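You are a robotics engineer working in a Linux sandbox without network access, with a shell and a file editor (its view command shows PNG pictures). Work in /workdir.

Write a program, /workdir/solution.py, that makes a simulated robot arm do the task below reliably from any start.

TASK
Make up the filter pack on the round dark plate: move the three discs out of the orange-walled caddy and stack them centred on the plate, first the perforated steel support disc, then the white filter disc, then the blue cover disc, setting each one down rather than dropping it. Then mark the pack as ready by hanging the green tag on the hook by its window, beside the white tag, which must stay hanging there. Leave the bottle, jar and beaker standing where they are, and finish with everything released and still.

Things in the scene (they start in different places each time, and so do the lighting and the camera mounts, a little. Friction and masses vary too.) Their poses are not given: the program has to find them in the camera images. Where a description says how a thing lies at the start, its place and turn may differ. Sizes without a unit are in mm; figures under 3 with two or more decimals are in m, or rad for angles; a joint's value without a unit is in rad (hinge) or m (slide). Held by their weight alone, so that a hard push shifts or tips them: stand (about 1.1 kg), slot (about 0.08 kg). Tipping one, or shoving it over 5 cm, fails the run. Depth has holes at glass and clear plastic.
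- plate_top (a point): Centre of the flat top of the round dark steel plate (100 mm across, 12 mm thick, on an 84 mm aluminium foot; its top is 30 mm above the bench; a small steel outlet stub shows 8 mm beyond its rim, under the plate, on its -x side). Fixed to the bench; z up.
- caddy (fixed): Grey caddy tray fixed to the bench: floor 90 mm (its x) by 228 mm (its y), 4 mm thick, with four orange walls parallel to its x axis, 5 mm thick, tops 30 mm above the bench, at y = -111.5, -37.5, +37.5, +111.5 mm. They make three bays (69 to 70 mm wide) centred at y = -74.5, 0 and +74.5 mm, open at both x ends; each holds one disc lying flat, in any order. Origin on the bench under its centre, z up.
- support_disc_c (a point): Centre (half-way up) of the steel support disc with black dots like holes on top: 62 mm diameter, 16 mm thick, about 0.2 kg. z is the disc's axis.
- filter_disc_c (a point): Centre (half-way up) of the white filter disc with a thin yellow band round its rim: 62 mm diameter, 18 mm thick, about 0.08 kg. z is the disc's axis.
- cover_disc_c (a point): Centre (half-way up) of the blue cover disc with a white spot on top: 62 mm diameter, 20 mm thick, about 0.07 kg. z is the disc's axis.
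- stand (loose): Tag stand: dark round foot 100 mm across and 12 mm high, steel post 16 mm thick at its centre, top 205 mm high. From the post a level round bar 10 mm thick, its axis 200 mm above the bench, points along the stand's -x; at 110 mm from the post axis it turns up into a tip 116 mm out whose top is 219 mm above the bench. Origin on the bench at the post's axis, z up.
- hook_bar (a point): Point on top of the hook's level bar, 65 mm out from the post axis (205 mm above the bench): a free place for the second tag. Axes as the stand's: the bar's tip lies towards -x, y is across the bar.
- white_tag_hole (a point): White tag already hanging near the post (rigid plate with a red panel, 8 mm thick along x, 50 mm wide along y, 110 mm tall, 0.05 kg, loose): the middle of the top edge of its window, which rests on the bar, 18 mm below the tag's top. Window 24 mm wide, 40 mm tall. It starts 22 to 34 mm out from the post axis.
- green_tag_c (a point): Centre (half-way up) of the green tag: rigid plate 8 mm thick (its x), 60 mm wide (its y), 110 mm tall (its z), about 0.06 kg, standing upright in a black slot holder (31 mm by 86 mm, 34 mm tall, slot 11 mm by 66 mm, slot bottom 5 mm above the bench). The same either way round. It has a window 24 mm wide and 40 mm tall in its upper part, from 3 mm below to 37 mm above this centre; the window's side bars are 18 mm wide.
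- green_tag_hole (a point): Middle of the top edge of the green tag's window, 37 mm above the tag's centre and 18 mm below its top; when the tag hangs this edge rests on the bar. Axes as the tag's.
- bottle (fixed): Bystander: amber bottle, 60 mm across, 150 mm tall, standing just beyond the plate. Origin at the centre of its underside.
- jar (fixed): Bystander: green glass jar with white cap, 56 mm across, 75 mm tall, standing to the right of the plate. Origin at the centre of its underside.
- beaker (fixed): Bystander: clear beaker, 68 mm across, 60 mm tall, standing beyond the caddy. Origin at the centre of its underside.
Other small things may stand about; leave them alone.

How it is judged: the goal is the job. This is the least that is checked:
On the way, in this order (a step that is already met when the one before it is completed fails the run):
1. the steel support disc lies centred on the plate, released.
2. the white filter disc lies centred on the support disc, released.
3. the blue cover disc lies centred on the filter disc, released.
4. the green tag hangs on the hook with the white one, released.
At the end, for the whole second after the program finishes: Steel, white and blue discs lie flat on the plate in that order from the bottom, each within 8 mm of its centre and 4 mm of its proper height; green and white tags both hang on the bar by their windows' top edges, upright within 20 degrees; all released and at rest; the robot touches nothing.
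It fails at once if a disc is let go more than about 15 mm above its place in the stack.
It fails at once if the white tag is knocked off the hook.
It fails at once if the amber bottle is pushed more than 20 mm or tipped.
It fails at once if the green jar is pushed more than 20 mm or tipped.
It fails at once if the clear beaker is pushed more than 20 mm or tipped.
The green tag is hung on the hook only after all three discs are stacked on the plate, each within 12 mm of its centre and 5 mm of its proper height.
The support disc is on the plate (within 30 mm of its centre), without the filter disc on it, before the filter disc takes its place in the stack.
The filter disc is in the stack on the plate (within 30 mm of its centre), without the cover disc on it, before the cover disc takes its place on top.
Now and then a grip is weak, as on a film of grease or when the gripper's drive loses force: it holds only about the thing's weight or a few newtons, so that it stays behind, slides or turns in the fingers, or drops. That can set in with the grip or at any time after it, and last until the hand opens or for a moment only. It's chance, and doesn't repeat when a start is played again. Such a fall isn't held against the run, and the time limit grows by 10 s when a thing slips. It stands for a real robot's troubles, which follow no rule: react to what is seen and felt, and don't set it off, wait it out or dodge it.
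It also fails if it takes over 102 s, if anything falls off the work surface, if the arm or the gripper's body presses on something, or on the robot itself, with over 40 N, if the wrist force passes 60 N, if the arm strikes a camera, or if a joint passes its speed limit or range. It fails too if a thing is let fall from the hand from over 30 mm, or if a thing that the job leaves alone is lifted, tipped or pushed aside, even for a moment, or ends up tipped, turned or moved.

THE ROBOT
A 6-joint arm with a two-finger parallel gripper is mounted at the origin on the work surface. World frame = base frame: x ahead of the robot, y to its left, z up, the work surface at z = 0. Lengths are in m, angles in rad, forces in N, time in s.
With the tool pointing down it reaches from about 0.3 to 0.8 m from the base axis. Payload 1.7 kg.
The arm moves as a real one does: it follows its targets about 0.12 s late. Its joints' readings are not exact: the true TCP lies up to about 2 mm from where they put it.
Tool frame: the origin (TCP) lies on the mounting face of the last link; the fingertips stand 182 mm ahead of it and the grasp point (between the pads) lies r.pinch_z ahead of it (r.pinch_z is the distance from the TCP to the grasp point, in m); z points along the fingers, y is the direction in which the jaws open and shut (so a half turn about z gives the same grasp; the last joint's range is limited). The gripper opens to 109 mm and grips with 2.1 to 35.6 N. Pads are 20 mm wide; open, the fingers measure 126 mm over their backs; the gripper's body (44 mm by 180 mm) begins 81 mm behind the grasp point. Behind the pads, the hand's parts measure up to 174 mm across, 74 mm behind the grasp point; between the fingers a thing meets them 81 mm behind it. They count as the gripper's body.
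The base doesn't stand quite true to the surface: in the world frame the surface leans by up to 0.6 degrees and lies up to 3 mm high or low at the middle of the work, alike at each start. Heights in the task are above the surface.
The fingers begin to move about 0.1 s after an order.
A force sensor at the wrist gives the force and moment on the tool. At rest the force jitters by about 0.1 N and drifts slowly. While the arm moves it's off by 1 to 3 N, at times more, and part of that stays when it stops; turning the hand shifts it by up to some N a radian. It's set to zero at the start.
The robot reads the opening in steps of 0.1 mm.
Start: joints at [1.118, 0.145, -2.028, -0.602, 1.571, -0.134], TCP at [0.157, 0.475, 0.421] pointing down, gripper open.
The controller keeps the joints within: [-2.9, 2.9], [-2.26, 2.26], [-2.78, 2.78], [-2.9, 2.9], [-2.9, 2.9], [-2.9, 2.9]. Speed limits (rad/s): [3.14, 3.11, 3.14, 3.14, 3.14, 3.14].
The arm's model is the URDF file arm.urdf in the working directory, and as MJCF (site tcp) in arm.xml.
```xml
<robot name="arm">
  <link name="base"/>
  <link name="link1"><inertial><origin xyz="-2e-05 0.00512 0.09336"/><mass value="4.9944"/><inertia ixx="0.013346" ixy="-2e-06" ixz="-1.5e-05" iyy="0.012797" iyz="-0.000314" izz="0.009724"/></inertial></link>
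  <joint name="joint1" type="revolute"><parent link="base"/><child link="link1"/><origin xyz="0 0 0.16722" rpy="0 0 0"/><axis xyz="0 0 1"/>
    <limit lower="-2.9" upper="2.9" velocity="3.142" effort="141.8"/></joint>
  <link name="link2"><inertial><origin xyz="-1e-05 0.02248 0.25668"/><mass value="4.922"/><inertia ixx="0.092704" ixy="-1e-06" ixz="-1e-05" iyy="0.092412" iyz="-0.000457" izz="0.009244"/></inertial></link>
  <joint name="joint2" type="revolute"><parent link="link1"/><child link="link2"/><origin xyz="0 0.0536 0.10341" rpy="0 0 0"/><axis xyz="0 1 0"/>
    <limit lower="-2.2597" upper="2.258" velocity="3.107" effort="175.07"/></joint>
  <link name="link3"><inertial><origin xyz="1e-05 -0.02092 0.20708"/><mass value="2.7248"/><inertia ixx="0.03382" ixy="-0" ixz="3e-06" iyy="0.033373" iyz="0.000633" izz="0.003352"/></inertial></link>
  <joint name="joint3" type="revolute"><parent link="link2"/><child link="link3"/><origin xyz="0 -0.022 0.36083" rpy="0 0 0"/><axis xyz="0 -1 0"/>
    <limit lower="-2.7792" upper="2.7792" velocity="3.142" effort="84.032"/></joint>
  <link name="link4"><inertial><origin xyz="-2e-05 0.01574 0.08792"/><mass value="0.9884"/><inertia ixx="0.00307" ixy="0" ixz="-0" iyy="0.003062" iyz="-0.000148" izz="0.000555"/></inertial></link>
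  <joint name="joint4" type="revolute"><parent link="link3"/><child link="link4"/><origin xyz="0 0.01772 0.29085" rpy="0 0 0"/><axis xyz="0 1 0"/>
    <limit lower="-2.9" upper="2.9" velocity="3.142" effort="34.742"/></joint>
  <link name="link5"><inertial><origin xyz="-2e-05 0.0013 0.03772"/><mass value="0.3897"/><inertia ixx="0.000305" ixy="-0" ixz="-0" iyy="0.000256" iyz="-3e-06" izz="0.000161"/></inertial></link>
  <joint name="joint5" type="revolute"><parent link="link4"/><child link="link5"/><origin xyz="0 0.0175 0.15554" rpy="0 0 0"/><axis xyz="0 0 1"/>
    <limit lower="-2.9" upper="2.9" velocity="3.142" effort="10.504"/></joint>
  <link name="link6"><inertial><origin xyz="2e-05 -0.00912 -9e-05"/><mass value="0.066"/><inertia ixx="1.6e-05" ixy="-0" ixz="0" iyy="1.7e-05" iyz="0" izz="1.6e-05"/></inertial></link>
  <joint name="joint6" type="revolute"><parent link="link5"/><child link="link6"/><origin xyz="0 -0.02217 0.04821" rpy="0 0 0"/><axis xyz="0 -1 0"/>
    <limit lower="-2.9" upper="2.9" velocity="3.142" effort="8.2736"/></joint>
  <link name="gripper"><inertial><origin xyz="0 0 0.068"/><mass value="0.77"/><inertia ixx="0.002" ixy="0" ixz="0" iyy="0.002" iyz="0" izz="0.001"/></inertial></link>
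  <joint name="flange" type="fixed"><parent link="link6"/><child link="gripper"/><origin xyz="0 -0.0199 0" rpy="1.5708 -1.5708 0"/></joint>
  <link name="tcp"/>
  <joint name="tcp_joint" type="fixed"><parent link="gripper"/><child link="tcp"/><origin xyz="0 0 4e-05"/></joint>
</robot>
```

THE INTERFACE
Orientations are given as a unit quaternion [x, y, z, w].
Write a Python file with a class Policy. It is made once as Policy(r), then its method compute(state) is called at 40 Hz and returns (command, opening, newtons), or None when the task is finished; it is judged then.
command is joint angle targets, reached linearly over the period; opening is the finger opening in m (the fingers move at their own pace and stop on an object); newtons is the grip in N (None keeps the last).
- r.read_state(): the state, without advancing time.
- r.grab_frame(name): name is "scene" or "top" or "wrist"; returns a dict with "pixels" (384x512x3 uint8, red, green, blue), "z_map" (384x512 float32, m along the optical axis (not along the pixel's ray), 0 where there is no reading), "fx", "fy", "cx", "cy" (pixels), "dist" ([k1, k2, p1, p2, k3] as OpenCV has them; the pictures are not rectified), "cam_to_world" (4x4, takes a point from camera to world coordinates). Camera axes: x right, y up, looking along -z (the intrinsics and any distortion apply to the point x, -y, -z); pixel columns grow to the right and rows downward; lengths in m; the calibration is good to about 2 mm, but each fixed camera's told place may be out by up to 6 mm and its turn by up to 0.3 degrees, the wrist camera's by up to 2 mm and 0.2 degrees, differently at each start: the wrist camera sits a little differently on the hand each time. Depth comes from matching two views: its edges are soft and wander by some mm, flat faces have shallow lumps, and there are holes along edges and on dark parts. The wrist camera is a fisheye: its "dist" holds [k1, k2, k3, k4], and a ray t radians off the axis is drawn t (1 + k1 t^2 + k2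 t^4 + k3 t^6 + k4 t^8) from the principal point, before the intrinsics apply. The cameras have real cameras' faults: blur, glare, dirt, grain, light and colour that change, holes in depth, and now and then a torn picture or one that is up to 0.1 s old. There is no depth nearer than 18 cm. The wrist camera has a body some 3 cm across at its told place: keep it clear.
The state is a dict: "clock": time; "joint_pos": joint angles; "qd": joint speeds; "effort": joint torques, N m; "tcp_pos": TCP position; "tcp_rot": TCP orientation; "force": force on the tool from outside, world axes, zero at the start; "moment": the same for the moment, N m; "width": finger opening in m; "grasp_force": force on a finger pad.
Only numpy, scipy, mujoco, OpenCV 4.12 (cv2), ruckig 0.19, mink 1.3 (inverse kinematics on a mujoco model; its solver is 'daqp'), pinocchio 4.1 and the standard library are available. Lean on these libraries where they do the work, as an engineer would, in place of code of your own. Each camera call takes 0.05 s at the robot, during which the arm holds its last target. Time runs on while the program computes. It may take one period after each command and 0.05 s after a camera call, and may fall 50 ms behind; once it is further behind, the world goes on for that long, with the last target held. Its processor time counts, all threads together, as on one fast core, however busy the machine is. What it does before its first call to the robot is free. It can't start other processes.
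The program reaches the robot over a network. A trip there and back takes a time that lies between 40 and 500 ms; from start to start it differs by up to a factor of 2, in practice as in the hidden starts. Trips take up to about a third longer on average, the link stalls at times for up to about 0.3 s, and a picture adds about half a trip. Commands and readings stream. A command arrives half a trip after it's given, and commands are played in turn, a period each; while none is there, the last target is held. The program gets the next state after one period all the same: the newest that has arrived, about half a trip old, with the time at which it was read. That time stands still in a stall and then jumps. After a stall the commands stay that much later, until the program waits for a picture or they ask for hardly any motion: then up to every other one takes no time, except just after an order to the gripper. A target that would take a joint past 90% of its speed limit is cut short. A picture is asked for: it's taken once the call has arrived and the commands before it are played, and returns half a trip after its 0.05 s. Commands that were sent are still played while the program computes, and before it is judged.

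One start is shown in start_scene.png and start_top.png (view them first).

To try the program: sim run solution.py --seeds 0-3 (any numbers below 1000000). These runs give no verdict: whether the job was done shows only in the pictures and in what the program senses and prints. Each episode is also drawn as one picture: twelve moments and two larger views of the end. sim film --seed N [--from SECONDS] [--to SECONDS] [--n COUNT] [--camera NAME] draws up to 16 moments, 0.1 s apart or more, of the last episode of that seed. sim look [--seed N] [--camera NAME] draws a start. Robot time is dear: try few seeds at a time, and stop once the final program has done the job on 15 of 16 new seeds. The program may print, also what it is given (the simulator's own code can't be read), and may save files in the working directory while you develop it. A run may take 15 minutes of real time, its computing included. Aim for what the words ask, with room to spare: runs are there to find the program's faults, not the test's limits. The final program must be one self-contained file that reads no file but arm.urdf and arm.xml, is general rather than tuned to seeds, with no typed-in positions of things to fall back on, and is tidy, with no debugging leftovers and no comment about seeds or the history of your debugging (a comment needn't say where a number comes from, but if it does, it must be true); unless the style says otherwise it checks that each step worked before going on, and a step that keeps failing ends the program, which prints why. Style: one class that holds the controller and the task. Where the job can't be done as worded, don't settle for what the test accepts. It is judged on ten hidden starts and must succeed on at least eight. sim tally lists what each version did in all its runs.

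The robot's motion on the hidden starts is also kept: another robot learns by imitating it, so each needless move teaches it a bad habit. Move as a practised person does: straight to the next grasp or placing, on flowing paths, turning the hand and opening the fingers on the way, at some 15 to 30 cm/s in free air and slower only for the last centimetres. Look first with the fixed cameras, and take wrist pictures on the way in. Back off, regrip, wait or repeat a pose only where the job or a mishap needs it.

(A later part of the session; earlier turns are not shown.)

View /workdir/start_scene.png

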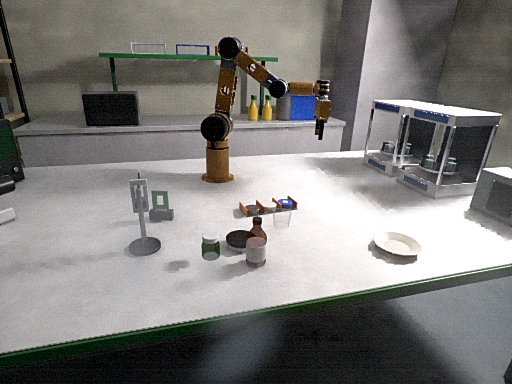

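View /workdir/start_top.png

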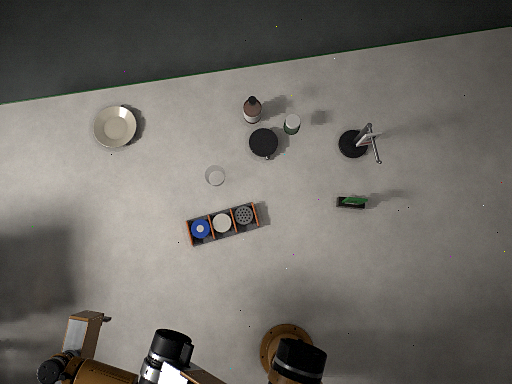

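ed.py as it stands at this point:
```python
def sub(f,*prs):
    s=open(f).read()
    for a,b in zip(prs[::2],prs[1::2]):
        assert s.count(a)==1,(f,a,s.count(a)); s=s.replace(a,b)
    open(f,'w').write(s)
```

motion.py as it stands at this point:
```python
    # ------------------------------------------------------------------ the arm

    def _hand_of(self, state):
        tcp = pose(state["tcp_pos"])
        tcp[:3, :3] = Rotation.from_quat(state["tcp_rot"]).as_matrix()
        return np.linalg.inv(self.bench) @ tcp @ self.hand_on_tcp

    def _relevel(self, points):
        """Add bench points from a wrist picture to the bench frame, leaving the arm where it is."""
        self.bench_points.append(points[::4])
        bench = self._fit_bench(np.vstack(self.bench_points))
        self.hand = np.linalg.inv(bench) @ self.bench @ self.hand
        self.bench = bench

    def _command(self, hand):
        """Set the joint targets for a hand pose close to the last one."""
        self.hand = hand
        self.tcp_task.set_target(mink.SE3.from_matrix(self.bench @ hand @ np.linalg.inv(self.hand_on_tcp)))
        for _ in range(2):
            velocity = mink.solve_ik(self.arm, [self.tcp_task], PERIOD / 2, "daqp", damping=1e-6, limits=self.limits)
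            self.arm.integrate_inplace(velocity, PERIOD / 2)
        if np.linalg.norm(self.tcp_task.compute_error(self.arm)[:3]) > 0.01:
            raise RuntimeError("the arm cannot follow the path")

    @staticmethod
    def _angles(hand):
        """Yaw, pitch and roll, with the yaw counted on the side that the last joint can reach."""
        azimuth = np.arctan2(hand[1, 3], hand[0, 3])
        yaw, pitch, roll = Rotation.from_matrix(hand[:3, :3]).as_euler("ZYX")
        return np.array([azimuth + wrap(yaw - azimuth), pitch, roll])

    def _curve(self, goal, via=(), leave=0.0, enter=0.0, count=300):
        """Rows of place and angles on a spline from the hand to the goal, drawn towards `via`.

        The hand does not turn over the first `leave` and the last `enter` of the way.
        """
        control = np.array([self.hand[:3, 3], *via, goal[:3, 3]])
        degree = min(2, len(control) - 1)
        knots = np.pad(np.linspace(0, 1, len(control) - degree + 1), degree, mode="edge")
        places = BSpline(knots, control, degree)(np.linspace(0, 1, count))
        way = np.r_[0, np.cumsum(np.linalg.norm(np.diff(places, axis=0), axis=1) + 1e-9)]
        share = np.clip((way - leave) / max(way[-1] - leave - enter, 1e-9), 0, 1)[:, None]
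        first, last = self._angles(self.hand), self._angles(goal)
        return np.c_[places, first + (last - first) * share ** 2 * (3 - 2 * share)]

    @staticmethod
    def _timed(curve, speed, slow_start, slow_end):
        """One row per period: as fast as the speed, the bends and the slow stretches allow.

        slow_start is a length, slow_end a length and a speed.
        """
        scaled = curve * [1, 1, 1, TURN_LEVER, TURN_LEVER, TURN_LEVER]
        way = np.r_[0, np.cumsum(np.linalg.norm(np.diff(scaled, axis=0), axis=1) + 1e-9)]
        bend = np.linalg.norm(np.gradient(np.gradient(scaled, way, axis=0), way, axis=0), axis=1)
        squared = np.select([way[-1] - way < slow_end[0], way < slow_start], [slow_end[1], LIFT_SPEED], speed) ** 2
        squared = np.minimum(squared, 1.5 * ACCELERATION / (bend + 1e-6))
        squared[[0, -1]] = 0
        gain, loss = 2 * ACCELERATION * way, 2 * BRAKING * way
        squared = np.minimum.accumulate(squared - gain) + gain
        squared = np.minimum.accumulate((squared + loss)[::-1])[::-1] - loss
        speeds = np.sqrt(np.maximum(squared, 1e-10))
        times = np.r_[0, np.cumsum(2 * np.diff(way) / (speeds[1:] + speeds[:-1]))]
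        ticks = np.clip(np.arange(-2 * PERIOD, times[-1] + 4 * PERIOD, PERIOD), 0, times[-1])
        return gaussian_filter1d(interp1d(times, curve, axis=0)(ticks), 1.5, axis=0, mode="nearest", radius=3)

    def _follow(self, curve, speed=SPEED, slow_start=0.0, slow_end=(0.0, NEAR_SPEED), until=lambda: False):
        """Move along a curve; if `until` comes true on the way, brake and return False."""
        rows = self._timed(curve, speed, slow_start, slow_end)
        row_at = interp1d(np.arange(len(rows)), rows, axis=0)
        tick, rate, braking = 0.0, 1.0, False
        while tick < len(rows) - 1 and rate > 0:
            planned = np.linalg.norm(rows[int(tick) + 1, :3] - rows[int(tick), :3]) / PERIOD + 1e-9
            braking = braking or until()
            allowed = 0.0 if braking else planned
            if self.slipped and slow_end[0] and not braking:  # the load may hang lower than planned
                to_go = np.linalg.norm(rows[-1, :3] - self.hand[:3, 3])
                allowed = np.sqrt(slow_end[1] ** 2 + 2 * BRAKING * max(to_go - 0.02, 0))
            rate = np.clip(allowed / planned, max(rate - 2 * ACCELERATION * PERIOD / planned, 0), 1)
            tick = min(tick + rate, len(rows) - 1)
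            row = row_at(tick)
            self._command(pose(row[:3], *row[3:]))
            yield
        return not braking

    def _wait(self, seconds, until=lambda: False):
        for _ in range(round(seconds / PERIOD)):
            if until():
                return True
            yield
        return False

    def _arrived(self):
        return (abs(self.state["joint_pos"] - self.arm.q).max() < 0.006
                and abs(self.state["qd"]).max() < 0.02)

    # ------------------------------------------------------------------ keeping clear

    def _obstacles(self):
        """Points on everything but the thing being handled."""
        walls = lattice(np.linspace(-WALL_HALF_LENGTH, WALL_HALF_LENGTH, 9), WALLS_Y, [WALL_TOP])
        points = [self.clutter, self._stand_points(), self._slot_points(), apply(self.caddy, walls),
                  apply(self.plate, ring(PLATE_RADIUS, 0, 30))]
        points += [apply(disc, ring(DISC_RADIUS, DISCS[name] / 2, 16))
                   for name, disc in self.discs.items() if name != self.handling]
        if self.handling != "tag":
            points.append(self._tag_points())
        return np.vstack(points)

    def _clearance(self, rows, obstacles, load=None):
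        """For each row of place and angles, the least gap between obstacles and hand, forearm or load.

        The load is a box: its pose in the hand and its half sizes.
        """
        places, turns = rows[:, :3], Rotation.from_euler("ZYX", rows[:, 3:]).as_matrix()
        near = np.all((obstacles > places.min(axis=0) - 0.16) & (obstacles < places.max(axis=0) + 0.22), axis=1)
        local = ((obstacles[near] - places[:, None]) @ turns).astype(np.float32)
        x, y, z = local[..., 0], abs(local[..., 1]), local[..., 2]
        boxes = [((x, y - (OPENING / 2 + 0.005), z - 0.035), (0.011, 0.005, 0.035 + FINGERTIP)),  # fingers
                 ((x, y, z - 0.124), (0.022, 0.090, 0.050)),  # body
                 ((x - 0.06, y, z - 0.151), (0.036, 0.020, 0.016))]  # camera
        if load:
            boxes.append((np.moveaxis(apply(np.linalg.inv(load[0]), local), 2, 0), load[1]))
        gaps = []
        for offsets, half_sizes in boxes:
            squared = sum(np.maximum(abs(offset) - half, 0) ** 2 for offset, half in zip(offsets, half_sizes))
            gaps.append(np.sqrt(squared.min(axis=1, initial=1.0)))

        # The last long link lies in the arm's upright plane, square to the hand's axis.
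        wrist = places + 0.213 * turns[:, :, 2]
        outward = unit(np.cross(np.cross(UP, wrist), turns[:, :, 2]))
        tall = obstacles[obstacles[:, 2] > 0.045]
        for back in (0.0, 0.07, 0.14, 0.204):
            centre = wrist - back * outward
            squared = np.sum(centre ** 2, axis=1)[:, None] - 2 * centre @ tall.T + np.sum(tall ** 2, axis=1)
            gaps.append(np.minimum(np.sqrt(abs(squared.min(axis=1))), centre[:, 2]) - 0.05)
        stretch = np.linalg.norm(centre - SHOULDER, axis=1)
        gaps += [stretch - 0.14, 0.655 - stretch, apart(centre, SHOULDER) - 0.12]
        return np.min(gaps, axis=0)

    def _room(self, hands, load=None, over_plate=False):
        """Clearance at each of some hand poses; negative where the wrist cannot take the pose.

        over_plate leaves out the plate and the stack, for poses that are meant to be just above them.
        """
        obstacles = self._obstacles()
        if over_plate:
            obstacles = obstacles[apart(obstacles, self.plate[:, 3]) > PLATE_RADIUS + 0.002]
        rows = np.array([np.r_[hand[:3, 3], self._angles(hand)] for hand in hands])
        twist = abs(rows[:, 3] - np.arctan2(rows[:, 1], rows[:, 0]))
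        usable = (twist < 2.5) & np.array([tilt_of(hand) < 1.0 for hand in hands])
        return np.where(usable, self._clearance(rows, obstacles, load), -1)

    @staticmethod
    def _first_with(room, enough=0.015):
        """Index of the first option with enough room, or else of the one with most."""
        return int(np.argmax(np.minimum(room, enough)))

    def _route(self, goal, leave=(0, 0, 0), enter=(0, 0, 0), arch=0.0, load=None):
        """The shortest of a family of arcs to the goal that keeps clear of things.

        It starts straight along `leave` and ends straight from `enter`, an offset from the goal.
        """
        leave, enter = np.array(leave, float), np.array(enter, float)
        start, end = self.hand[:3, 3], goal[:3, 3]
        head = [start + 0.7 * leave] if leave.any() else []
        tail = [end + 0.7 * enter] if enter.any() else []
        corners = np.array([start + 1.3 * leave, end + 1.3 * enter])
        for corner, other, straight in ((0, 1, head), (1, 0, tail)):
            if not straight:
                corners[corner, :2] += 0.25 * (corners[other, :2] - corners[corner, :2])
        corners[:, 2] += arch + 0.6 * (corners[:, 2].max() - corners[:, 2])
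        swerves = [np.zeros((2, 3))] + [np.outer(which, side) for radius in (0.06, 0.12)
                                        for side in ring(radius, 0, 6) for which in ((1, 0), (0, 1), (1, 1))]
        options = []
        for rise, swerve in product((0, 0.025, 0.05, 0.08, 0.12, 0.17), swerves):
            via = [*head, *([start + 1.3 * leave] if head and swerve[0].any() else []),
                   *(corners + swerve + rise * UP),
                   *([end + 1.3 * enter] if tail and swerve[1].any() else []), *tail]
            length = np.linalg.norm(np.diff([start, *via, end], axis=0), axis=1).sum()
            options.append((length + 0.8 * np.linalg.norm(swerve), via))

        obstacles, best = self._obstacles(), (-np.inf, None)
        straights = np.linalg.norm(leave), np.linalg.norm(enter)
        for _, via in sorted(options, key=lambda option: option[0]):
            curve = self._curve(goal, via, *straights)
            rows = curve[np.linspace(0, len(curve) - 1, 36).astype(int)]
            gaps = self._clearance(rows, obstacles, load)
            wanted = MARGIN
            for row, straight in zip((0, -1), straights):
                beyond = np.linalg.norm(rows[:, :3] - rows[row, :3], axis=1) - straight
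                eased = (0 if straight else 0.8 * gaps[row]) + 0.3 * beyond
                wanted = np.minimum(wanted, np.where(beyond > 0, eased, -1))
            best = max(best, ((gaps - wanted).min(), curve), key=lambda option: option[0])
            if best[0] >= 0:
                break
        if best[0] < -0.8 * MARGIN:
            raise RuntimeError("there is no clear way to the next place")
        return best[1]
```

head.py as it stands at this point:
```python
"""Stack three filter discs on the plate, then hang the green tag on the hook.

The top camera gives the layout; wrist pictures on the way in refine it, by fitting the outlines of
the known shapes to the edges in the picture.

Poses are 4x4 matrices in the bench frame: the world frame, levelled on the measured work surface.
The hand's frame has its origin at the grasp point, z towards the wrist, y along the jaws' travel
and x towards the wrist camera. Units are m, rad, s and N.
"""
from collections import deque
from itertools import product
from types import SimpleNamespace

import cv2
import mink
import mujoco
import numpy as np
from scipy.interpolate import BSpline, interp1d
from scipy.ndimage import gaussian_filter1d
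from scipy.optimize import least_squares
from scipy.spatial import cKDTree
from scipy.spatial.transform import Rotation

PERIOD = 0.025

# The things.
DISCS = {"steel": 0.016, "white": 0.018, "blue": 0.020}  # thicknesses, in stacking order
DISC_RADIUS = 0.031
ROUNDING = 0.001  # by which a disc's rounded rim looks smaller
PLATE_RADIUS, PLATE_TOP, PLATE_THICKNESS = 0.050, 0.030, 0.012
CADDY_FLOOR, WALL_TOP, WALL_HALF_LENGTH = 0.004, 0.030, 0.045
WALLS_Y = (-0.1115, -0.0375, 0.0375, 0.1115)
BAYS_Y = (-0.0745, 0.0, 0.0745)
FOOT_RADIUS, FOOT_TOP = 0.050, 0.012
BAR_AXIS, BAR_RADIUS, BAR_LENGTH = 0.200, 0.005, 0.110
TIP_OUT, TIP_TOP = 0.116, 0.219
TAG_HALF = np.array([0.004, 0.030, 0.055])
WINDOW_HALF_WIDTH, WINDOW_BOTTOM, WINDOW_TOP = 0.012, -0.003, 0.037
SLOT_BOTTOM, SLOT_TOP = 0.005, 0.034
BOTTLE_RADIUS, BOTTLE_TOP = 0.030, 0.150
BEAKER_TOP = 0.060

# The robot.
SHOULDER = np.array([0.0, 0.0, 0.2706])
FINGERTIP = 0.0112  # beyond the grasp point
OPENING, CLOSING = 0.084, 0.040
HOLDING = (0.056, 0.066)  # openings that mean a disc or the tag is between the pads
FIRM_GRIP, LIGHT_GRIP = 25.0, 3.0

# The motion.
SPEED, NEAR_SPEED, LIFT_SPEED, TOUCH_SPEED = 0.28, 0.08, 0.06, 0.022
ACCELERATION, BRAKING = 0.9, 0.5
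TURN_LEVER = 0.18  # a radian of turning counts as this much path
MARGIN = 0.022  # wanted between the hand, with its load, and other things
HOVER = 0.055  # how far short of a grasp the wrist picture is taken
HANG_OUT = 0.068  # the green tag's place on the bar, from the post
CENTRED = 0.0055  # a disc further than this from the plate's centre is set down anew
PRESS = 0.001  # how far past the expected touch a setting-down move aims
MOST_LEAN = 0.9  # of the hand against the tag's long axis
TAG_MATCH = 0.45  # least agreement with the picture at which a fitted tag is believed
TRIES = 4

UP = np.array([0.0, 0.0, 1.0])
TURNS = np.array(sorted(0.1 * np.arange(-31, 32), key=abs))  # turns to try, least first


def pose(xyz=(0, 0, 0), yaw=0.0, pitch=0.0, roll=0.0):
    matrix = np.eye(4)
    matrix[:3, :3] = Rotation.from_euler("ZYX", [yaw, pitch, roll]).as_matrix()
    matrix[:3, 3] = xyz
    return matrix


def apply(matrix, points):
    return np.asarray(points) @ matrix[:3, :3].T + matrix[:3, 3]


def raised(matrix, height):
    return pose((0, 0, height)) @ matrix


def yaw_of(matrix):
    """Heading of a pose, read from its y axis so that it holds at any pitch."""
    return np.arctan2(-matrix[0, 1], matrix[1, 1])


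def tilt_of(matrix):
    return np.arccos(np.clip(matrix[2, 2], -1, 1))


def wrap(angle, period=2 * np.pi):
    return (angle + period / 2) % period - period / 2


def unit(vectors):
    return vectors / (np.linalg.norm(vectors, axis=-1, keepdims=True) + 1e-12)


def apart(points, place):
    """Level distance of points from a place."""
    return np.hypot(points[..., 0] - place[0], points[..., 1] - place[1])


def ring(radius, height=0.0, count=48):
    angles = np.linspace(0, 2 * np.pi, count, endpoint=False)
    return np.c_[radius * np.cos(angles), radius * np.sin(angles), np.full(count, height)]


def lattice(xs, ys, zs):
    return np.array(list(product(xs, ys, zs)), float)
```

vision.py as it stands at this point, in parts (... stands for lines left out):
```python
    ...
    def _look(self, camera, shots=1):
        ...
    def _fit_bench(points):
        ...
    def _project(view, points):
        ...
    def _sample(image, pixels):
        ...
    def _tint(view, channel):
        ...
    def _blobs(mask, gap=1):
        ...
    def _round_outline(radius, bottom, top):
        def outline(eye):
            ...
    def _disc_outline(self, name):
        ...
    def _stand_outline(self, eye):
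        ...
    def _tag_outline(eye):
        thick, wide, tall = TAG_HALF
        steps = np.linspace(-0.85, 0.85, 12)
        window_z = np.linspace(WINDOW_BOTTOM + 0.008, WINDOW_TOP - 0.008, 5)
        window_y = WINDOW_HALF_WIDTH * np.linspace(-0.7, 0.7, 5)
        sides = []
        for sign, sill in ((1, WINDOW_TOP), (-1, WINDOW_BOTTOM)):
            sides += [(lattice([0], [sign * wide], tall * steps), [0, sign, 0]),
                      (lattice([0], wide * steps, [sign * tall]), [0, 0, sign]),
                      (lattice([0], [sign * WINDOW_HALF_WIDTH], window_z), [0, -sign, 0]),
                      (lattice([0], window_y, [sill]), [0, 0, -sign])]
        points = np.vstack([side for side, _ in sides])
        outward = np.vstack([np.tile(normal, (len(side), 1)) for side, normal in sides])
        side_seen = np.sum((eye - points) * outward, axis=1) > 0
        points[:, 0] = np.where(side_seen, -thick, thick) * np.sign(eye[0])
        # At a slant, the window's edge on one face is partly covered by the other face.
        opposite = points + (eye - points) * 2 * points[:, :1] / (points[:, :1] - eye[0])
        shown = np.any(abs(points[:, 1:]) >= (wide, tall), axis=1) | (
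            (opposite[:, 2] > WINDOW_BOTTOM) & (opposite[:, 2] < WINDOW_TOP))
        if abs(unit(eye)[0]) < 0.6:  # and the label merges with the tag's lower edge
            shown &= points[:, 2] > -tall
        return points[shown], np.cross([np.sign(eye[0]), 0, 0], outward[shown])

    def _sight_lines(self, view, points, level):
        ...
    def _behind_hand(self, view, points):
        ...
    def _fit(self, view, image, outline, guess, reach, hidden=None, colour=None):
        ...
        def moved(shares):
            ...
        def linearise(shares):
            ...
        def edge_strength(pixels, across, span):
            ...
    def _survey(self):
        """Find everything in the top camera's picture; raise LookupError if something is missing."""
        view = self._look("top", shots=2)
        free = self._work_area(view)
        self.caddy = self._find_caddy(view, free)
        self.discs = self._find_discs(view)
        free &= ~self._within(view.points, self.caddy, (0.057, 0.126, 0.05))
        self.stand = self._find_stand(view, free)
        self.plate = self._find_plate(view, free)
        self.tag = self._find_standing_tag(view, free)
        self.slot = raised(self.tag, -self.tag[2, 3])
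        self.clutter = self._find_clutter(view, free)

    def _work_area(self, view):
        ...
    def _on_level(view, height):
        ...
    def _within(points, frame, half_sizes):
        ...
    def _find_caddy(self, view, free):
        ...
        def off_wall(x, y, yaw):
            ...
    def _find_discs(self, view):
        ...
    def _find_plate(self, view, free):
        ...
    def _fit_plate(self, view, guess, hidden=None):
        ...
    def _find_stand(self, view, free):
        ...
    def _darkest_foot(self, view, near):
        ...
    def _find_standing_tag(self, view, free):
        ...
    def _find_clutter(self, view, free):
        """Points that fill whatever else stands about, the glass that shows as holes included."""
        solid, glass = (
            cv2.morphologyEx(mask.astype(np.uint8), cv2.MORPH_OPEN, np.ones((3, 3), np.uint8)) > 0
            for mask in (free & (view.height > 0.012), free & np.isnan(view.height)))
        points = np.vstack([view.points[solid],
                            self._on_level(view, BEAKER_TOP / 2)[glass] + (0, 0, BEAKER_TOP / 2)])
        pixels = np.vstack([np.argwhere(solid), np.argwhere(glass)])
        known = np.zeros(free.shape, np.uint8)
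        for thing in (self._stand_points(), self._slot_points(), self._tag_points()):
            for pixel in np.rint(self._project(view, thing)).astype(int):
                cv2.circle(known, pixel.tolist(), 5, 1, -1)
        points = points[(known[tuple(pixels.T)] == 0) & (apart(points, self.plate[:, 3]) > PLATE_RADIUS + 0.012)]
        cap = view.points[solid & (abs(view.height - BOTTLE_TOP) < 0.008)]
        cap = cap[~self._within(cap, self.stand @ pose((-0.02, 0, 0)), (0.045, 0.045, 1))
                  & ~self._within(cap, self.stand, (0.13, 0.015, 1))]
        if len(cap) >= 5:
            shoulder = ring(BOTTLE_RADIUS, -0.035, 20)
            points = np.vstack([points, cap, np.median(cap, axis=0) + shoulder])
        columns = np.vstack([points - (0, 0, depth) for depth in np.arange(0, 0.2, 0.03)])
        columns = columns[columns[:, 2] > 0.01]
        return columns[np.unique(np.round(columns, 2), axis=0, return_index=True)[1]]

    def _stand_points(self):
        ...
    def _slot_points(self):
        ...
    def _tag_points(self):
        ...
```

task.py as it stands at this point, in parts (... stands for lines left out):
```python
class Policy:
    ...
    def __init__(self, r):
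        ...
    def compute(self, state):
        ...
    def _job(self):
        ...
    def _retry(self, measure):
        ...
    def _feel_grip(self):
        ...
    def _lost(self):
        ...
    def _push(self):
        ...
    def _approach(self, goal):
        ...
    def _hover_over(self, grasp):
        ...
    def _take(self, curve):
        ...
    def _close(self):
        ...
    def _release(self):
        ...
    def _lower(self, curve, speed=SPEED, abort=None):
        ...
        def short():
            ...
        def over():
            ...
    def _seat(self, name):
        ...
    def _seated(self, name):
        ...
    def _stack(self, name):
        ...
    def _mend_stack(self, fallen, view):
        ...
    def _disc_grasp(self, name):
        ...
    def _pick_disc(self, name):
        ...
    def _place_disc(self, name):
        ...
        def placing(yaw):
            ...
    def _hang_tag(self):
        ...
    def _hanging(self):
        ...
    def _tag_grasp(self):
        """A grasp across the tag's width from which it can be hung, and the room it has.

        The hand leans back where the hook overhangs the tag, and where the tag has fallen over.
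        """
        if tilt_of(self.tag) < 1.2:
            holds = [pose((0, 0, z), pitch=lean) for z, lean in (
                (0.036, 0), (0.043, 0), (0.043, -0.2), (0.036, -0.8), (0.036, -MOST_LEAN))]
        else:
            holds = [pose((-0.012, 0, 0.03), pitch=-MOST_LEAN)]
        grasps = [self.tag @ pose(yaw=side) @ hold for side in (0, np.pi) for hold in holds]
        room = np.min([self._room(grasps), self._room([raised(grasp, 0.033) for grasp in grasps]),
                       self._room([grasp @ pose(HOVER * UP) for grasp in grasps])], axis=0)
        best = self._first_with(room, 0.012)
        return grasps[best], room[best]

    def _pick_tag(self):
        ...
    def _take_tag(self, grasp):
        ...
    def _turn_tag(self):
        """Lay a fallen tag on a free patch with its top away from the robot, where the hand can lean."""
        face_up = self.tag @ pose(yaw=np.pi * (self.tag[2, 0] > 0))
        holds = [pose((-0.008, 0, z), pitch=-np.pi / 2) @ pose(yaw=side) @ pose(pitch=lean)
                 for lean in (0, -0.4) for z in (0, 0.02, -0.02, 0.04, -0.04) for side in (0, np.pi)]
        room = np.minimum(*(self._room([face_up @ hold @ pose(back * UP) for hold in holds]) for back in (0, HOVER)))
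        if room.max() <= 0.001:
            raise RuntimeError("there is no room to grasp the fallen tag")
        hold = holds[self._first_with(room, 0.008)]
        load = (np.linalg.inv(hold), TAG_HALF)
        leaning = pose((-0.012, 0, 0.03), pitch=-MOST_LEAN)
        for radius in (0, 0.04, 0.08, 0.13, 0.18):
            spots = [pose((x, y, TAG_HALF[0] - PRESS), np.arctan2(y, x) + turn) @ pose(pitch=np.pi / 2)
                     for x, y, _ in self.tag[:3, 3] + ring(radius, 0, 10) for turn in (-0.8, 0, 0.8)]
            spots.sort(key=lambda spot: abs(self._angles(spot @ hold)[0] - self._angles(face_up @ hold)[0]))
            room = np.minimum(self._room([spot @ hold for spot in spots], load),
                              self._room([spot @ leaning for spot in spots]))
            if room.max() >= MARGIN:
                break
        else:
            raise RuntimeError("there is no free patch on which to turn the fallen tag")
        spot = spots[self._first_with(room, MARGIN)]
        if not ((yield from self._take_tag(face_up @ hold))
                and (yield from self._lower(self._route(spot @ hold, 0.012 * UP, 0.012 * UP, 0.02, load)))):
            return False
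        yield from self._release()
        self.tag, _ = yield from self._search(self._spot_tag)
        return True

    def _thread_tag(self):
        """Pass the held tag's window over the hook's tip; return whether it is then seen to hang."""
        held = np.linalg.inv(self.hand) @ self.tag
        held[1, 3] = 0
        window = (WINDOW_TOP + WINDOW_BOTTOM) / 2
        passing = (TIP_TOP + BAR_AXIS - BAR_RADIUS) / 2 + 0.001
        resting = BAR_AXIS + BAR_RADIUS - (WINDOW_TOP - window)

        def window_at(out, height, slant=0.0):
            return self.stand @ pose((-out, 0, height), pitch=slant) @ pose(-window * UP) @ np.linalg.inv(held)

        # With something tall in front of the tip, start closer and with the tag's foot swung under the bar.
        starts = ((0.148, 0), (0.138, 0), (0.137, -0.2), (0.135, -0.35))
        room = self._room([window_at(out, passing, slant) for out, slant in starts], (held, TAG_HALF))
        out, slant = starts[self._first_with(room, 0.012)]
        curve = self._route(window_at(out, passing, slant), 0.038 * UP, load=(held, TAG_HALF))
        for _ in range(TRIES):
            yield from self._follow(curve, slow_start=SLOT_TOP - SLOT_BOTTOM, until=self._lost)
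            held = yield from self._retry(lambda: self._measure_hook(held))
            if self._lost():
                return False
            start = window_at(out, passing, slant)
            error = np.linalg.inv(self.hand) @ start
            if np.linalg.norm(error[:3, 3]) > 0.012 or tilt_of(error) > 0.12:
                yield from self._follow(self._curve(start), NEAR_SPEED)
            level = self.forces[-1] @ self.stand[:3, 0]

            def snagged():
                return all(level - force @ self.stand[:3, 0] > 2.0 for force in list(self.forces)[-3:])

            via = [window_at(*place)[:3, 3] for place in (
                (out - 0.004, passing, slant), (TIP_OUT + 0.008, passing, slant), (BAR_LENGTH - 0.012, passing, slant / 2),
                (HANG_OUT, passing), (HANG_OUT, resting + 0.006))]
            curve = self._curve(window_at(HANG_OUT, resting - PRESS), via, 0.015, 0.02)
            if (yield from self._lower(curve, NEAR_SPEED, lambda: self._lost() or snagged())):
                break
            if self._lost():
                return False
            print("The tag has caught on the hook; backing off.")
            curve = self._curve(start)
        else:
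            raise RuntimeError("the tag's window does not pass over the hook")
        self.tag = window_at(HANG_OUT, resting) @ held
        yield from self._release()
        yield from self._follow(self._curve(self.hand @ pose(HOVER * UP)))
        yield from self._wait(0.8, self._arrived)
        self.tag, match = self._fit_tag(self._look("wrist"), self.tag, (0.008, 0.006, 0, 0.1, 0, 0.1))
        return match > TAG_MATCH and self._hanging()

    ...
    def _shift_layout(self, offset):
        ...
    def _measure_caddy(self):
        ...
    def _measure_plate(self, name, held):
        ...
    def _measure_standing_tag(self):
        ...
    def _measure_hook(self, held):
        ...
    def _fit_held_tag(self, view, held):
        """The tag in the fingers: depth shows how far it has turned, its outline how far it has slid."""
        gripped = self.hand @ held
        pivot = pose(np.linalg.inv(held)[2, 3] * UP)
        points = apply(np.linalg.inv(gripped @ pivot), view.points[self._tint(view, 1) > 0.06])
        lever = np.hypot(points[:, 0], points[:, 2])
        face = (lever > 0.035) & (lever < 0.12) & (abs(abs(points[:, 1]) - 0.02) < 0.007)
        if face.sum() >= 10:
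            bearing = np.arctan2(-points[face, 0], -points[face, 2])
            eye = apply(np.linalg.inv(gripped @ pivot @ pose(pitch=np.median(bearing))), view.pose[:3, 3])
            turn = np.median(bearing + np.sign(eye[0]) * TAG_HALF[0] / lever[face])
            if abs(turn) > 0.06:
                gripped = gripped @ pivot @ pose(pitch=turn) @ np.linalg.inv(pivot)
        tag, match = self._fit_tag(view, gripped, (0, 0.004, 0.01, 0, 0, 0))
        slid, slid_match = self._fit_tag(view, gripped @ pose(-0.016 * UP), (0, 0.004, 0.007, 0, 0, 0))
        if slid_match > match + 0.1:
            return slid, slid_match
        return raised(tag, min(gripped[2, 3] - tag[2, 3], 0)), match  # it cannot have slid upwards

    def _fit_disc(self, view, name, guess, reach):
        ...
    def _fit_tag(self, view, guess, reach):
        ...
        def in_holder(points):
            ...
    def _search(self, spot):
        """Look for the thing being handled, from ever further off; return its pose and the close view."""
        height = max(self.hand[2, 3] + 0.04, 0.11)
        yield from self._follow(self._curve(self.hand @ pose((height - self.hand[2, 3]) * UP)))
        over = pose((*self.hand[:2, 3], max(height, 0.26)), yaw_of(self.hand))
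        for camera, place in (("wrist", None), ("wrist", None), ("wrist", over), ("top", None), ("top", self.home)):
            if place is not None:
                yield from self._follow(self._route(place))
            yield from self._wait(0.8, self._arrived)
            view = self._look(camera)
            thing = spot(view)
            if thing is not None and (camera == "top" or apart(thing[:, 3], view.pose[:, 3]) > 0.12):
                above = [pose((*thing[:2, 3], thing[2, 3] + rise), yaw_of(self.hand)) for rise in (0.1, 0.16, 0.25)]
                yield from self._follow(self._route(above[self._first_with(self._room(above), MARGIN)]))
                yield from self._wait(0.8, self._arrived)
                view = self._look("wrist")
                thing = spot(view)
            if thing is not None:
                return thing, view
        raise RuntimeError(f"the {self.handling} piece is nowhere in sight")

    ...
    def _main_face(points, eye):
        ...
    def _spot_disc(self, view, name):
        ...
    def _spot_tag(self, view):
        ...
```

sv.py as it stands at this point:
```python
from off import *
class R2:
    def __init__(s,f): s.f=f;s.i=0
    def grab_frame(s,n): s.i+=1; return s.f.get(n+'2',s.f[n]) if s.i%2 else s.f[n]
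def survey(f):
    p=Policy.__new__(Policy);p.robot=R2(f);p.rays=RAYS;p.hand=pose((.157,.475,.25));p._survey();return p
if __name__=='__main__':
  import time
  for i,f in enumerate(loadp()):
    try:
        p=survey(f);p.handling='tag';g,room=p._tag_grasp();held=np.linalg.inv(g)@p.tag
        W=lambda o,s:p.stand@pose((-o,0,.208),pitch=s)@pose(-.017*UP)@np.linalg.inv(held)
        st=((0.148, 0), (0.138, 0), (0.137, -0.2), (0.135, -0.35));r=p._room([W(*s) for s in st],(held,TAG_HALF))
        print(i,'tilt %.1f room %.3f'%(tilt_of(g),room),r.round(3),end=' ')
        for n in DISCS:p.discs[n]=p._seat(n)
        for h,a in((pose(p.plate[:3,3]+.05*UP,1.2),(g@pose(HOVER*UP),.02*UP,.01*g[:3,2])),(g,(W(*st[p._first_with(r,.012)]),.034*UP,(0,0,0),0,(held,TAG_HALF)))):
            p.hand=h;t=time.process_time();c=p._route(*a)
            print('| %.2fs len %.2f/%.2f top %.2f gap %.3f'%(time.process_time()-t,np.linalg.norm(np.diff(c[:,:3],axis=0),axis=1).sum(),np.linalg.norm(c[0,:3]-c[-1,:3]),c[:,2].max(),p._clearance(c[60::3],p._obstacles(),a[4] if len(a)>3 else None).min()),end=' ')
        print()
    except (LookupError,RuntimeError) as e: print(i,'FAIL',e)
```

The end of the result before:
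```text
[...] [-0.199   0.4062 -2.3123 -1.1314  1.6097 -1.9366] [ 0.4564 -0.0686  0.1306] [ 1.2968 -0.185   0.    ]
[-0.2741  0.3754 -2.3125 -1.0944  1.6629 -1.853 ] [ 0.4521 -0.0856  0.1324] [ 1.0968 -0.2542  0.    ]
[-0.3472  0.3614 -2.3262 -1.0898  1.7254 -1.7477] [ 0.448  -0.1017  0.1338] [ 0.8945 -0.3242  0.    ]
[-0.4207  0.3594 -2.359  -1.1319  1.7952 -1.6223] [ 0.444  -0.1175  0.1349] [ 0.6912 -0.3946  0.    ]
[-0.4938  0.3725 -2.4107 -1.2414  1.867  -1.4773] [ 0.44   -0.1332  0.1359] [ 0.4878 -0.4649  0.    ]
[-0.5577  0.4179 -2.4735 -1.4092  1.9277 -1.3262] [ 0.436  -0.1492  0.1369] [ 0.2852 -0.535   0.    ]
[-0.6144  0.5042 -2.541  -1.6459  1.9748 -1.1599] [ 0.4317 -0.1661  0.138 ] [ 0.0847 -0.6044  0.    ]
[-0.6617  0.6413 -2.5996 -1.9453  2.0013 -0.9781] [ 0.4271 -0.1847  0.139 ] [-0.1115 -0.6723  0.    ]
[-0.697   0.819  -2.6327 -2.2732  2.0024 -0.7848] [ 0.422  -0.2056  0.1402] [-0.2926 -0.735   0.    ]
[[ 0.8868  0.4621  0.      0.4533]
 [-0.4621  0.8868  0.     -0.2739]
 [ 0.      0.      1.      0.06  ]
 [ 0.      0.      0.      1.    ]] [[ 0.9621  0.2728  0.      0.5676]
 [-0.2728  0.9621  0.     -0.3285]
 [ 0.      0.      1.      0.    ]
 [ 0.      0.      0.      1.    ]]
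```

```bash
cd /workdir; python - <<'E'
from ed import sub
import pickle,numpy as np
print('seed24 q range',np.array([l[0]['joint_pos'] for l in pickle.load(open('data/s24.pkl','rb'))['log']]).min(0))
sub('motion.py','''        stretch = np.linalg.norm(centre - SHOULDER, axis=1)
        gaps += [stretch - 0.14, 0.655 - stretch, apart(centre, SHOULDER) - 0.12]
''','''
        # Its inner end, joint 4, must be within the elbow's range, clear of the base and not folded back.
        stretch = np.linalg.norm(centre - SHOULDER, axis=1)
        inner = np.arccos(np.clip((FOREARM ** 2 + stretch ** 2 - UPPER_ARM ** 2) / (2 * FOREARM * stretch), -1, 1))
        fold = inner + np.arcsin(outward[:, 2]) - np.arcsin((centre - SHOULDER)[:, 2] / stretch)
        gaps += [stretch - 0.145, UPPER_ARM + FOREARM - stretch, apart(centre, SHOULDER) - 0.12, 0.1 * (2.7 - fold)]
''',"hand, forearm or load","hand, arm or load",
"tick, rate, braking = 0.0, 1.0, False","tick, rate, braking, joint_speed = 0.0, 1.0, False, 0.0",
"allowed = 0.0 if braking else planned\n","allowed = 0.0 if braking else planned * rate * JOINT_SPEED / (joint_speed + 1e-6)\n",
"allowed = np.sqrt(slow_end[1] ** 2 + 2 * BRAKING * max(to_go - 0.02, 0))","allowed = min(allowed, np.sqrt(slow_end[1] ** 2 + 2 * BRAKING * max(to_go - 0.02, 0)))",
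"""            row = row_at(tick)
            self._command(pose(row[:3], *row[3:]))
""","""            row, before = row_at(tick), self.arm.q
            self._command(pose(row[:3], *row[3:]))
            joint_speed = abs(self.arm.q - before).max() / PERIOD
""")
sub('head.py',"SHOULDER = np.array([0.0, 0.0, 0.2706])\n","SHOULDER = np.array([0.0, 0.0, 0.2706])\nUPPER_ARM, FOREARM = 0.3608, 0.2909\n","ACCELERATION, BRAKING = 0.9, 0.5\n","ACCELERATION, BRAKING = 0.9, 0.5\nJOINT_SPEED = 1.6\n",
"MOST_LEAN = 0.9  # of the hand against the tag's long axis\n","")
s=open('head.py').read()
s+='''# The hand on a tag that lies with its -x face up: leaning so that it both clears the bench and can hang the tag.
FALLEN_HOLD = pose((-0.012, 0, 0.03), pitch=-0.65)


'''
open('head.py','w').write(s)
sub('vision.py',"        window_z = np","""        if abs(eye[0]) < 0.015:  # edge on, only the top shows
            sides = np.vstack([lattice([-1, 1], steps, [1]), lattice([-0.5, 0, 0.5], [-1, 1], [1])])
            return sides * TAG_HALF, np.cross(UP, np.trunc(sides))
        window_z = np""",'view = self._look("top", shots=2)','view = self._look("top", shots=3)',
"        points = points[(known[tuple(pixels.T)] == 0) & (apart(points, self.plate[:, 3]) > PLATE_RADIUS + 0.012)]\n",
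"""        points = points[(known[tuple(pixels.T)] == 0) & (apart(points, self.plate[:, 3]) > PLATE_RADIUS + 0.012)
                        & ~self._within(points, self.caddy, (0.06, 0.12, 1))]
""")
sub('task.py',"(0.043, -0.2), (0.036, -0.8), (0.036, -MOST_LEAN))]","(0.043, -0.2), (0.04, -0.35), (0.04, -0.5), (0.04, -0.65), (0.04, -0.8))]",
"holds = [pose((-0.012, 0, 0.03), pitch=-MOST_LEAN)]","holds = [FALLEN_HOLD]","        leaning = pose((-0.012, 0, 0.03), pitch=-MOST_LEAN)\n","","spot @ leaning","spot @ FALLEN_HOLD",
"""under the bar.
        starts = ((0.148, 0), (0.138, 0), (0.137, -0.2), (0.135, -0.35))""","""under the bar;
        # where the arm cannot lean far enough, with the foot swung back.
        starts = ((0.148, 0), (0.138, 0), (0.137, -0.2), (0.135, -0.35), (0.144, 0.3))""",
"""        tag, match = self._fit_tag(view, gripped, (0, 0.004, 0.01, 0, 0, 0))
""","""        if abs(apply(np.linalg.inv(gripped), view.pose[:3, 3])[0]) < 0.05:  # too edge-on to show a slide
            return self._fit_tag(view, gripped, (0.005, 0.003, 0, 0, 0, 0))
        tag, match = self._fit_tag(view, gripped, (0, 0.004, 0.01, 0, 0, 0))
""",
"""        height = max(self.hand[2, 3] + 0.04, 0.11)
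        yield from self._follow(self._curve(self.hand @ pose((height - self.hand[2, 3]) * UP)))
        over = pose((*self.hand[:2, 3], max(height, 0.26)), yaw_of(self.hand))
        for camera, place in (("wrist", None), ("wrist", None), ("wrist", over), ("top", None), ("top", self.home)):""",
"""        at_hook = self.hand[2, 3] > BAR_AXIS - 0.01 and apart(self.hand[:, 3], self.stand[:, 3]) < 0.14
        rise = (0.26 if at_hook else 0.15 if self.handling == "tag" else 0.125) - self.hand[2, 3]
        if rise > 0.005:  # there is no depth close to the camera
            yield from self._follow(self._curve(self.hand @ pose(rise * UP)))
        over = pose((*self.hand[:2, 3], 0.3), yaw_of(self.hand))
        for camera, place in (("wrist", None), ("top", None), ("wrist", None), ("wrist", over), ("top", self.home)):""")
sub('sv.py',"(0.135, -0.35));","(0.135, -0.35),(.144,.3));","            print('| %.2fs","""            q=ik(p,c);print(q.round(2),end='')
            print('| %.2fs""","if __name__","""def ik(p,c):
    class Q: pinch_z=.1708;read_state=lambda s:loadp.st
    z=Policy(Q());a=pose(c[0,:3],*c[0,3:]);Qs=[]
    for r in z._curve(a): z._command(pose(r[:3],*r[3:]))
    for r in c: z._command(pose(r[:3],*r[3:]));Qs.append(z.arm.q)
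    return np.min(Qs,0)[2:4]
loadp.st=loadp()[0]['state']
if __name__""")
sub('sv.py',"np.linalg.inv(g)@p.tag\n","np.linalg.inv(g)@p.tag\n        print('fallen-hang',p._room([p.stand@pose((-o,0,z),pitch=s)@pose(-.017*UP)@FALLEN_HOLD for o,z,s in((.148,.208,0),(.144,.208,.3),(.068,.185,0))]).round(3),end=' ')\n")
E
OPENBLAS_NUM_THREADS=1 python sv.py | sed -E 's/ len [^ ]+ top [^ ]+ gap [^ ]+//g'
```

```text
seed24 q range [-0.98851793  0.14489605 -2.53504127 -2.50688573  1.5707267  -1.15598493]
fallen-hang [0.023 0.041 0.033] 0 tilt 0.0 room 0.051 [0.025 0.015 0.016 0.015 0.017] [-1.84 -1.  ]| 0.58s [-2.22 -0.94]| 0.33s 
fallen-hang [0.045 0.041 0.033] 1 tilt 0.0 room 0.044 [0.025 0.015 0.016 0.015 0.017] [-2.32 -1.29]| 0.19s 1 FAIL the arm cannot follow the path
fallen-hang [0.045 0.041 0.033] 2 tilt 0.0 room 0.051 [0.025 0.015 0.016 0.015 0.017] [-2.39 -1.28]| 0.22s [-2.16 -1.15]| 0.18s 
fallen-hang [0.045 0.041 0.033] 3 tilt 0.0 room 0.051 [0.025 0.015 0.016 0.015 0.017] [-2.12 -1.16]| 0.23s [-1.9 -1. ]| 0.25s 
fallen-hang [0.043 0.041 0.033] 4 tilt 0.0 room 0.026 [0.025 0.015 0.016 0.015 0.017] [-2.35 -1.26]| 0.26s 4 FAIL the arm cannot follow the path
fallen-hang [0.033 0.041 0.033] 5 tilt 0.0 room 0.051 [0.025 0.015 0.016 0.015 0.017] [-2.13 -1.  ]| 0.53s 5 FAIL the arm cannot follow the path
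fallen-hang [0.045 0.041 0.033] 6 tilt 0.0 room 0.048 [0.025 0.015 0.016 0.015 0.017] [-2.28 -1.11]| 0.24s [-2.33 -1.27]| 0.22s 
fallen-hang [0.045 0.041 0.033] 7 tilt 0.4 room 0.018 [0.025 0.015 0.016 0.015 0.017] [-2.47 -1.77]| 0.27s 7 FAIL the arm cannot follow the path
fallen-hang [0.045 0.041 0.033] 8 tilt 0.0 room 0.051 [0.025 0.015 0.016 0.015 0.017] [-2.38 -1.37]| 0.24s 8 FAIL the arm cannot follow the path
fallen-hang [0.045 0.041 0.033] 9 tilt 0.0 room 0.016 [0.025 0.015 0.016 0.015 0.017] [-2.09 -1.07]| 0.28s [-1.95 -1.03]| 0.24s 
fallen-hang [0.045 0.041 0.033] 10 tilt 0.0 room 0.027 [0.025 0.015 0.016 0.015 0.017] [-2.44 -1.31]| 0.24s 10 FAIL the arm cannot follow the path
fallen-hang [0.045 0.041 0.033] 11 tilt 0.0 room 0.051 [0.025 0.015 0.016 0.015 0.017] [-1.92 -1.05]| 0.40s [-1.81 -0.82]| 0.21s 
fallen-hang [0.045 0.041 0.033] 12 tilt 0.0 room 0.051 [0.025 0.015 0.016 0.015 0.017] [-2.23 -1.11]| 0.28s 12 FAIL the arm cannot follow the path
fallen-hang [0.045 0.041 0.033] 13 tilt 0.0 room 0.047 [0.    0.    0.01  0.015 0.   ] [-2.49 -1.45]| 0.23s 13 FAIL the arm cannot follow the path
fallen-hang [0.045 0.041 0.033] 14 tilt 0.0 room 0.039 [0.025 0.015 0.016 0.015 0.017] [-2.34 -1.33]| 0.25s [-2.15 -1.15]| 0.31s 
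fallen-hang [0.045 0.041 0.033] 15 tilt 0.0 room 0.044 [0.025 0.015 0.016 0.015 0.017] [-2.29 -1.03]| 0.23s 15 FAIL the arm cannot follow the path
fallen-hang [0.02  0.041 0.033] 16 tilt 0.0 room 0.051 [0.025 0.015 0.016 0.015 0.017] [-2.24 -1.22]| 0.25s 16 FAIL the arm cannot follow the path
fallen-hang [0.045 0.041 0.033] 17 tilt 0.0 room 0.042 [0.025 0.015 0.016 0.015 0.017] [-1.81 -0.96]| 0.27s [-2.17 -0.96]| 0.19s 
fallen-hang [0.045 0.041 0.033] 18 tilt 0.0 room 0.013 [0.025 0.015 0.016 0.015 0.017] [-2.15 -1.19]| 0.20s [-1.93 -1.02]| 0.26s 
fallen-hang [0.045 0.041 0.033] 19 tilt 0.0 room 0.051 [0.025 0.015 0.016 0.015 0.017] [-2.41 -1.08]| 0.14s 19 FAIL the arm cannot follow the path
fallen-hang [0.045 0.041 0.033] 20 tilt 0.0 room 0.013 [0.025 0.015 0.016 0.015 0.017] [-2.42 -1.4 ]| 0.26s 20 FAIL the arm cannot follow the path
fallen-hang [0.045 0.041 0.033] 21 tilt 0.0 room 0.051 [0.025 0.015 0.016 0.007 0.017] [-2.31 -1.19]| 0.23s 21 FAIL the arm cannot follow the path
fallen-hang [0.045 0.041 0.033] 22 tilt 0.0 room 0.026 [0.025 0.015 0.016 0.011 0.017] [-2.14 -1.14]| 0.31s [-2.18 -1.17]| 0.23s 
fallen-hang [0.045 0.041 0.033] 23 tilt 0.0 room 0.046 [0.025 0.015 0.016 0.015 0.017] [-2.32 -1.19]| 0.20s 23 FAIL the arm cannot follow the path
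fallen-hang [0.045 0.041 0.033] 24 tilt 0.6 room 0.015 [0.025 0.015 0.016 0.001 0.017] [-2.58 -2.22]| 0.30s 24 FAIL the arm cannot follow the path
fallen-hang [0.045 0.041 0.033] 25 tilt 0.0 room 0.022 [0.025 0.015 0.016 0.015 0.017] [-2.4  -1.38]| 0.22s 25 FAIL the arm cannot follow the path
fallen-hang [0.045 0.041 0.033] 26 tilt 0.0 room 0.051 [0.025 0.015 0.016 0.015 0.017] [-2.24 -1.21]| 0.29s 26 FAIL the arm cannot follow the path
fallen-hang [0.045 0.041 0.033] 27 tilt 0.0 room 0.051 [0.025 0.015 0.016 0.015 0.017] [-2.37 -1.21]| 0.24s 27 FAIL the arm cannot follow the path
```

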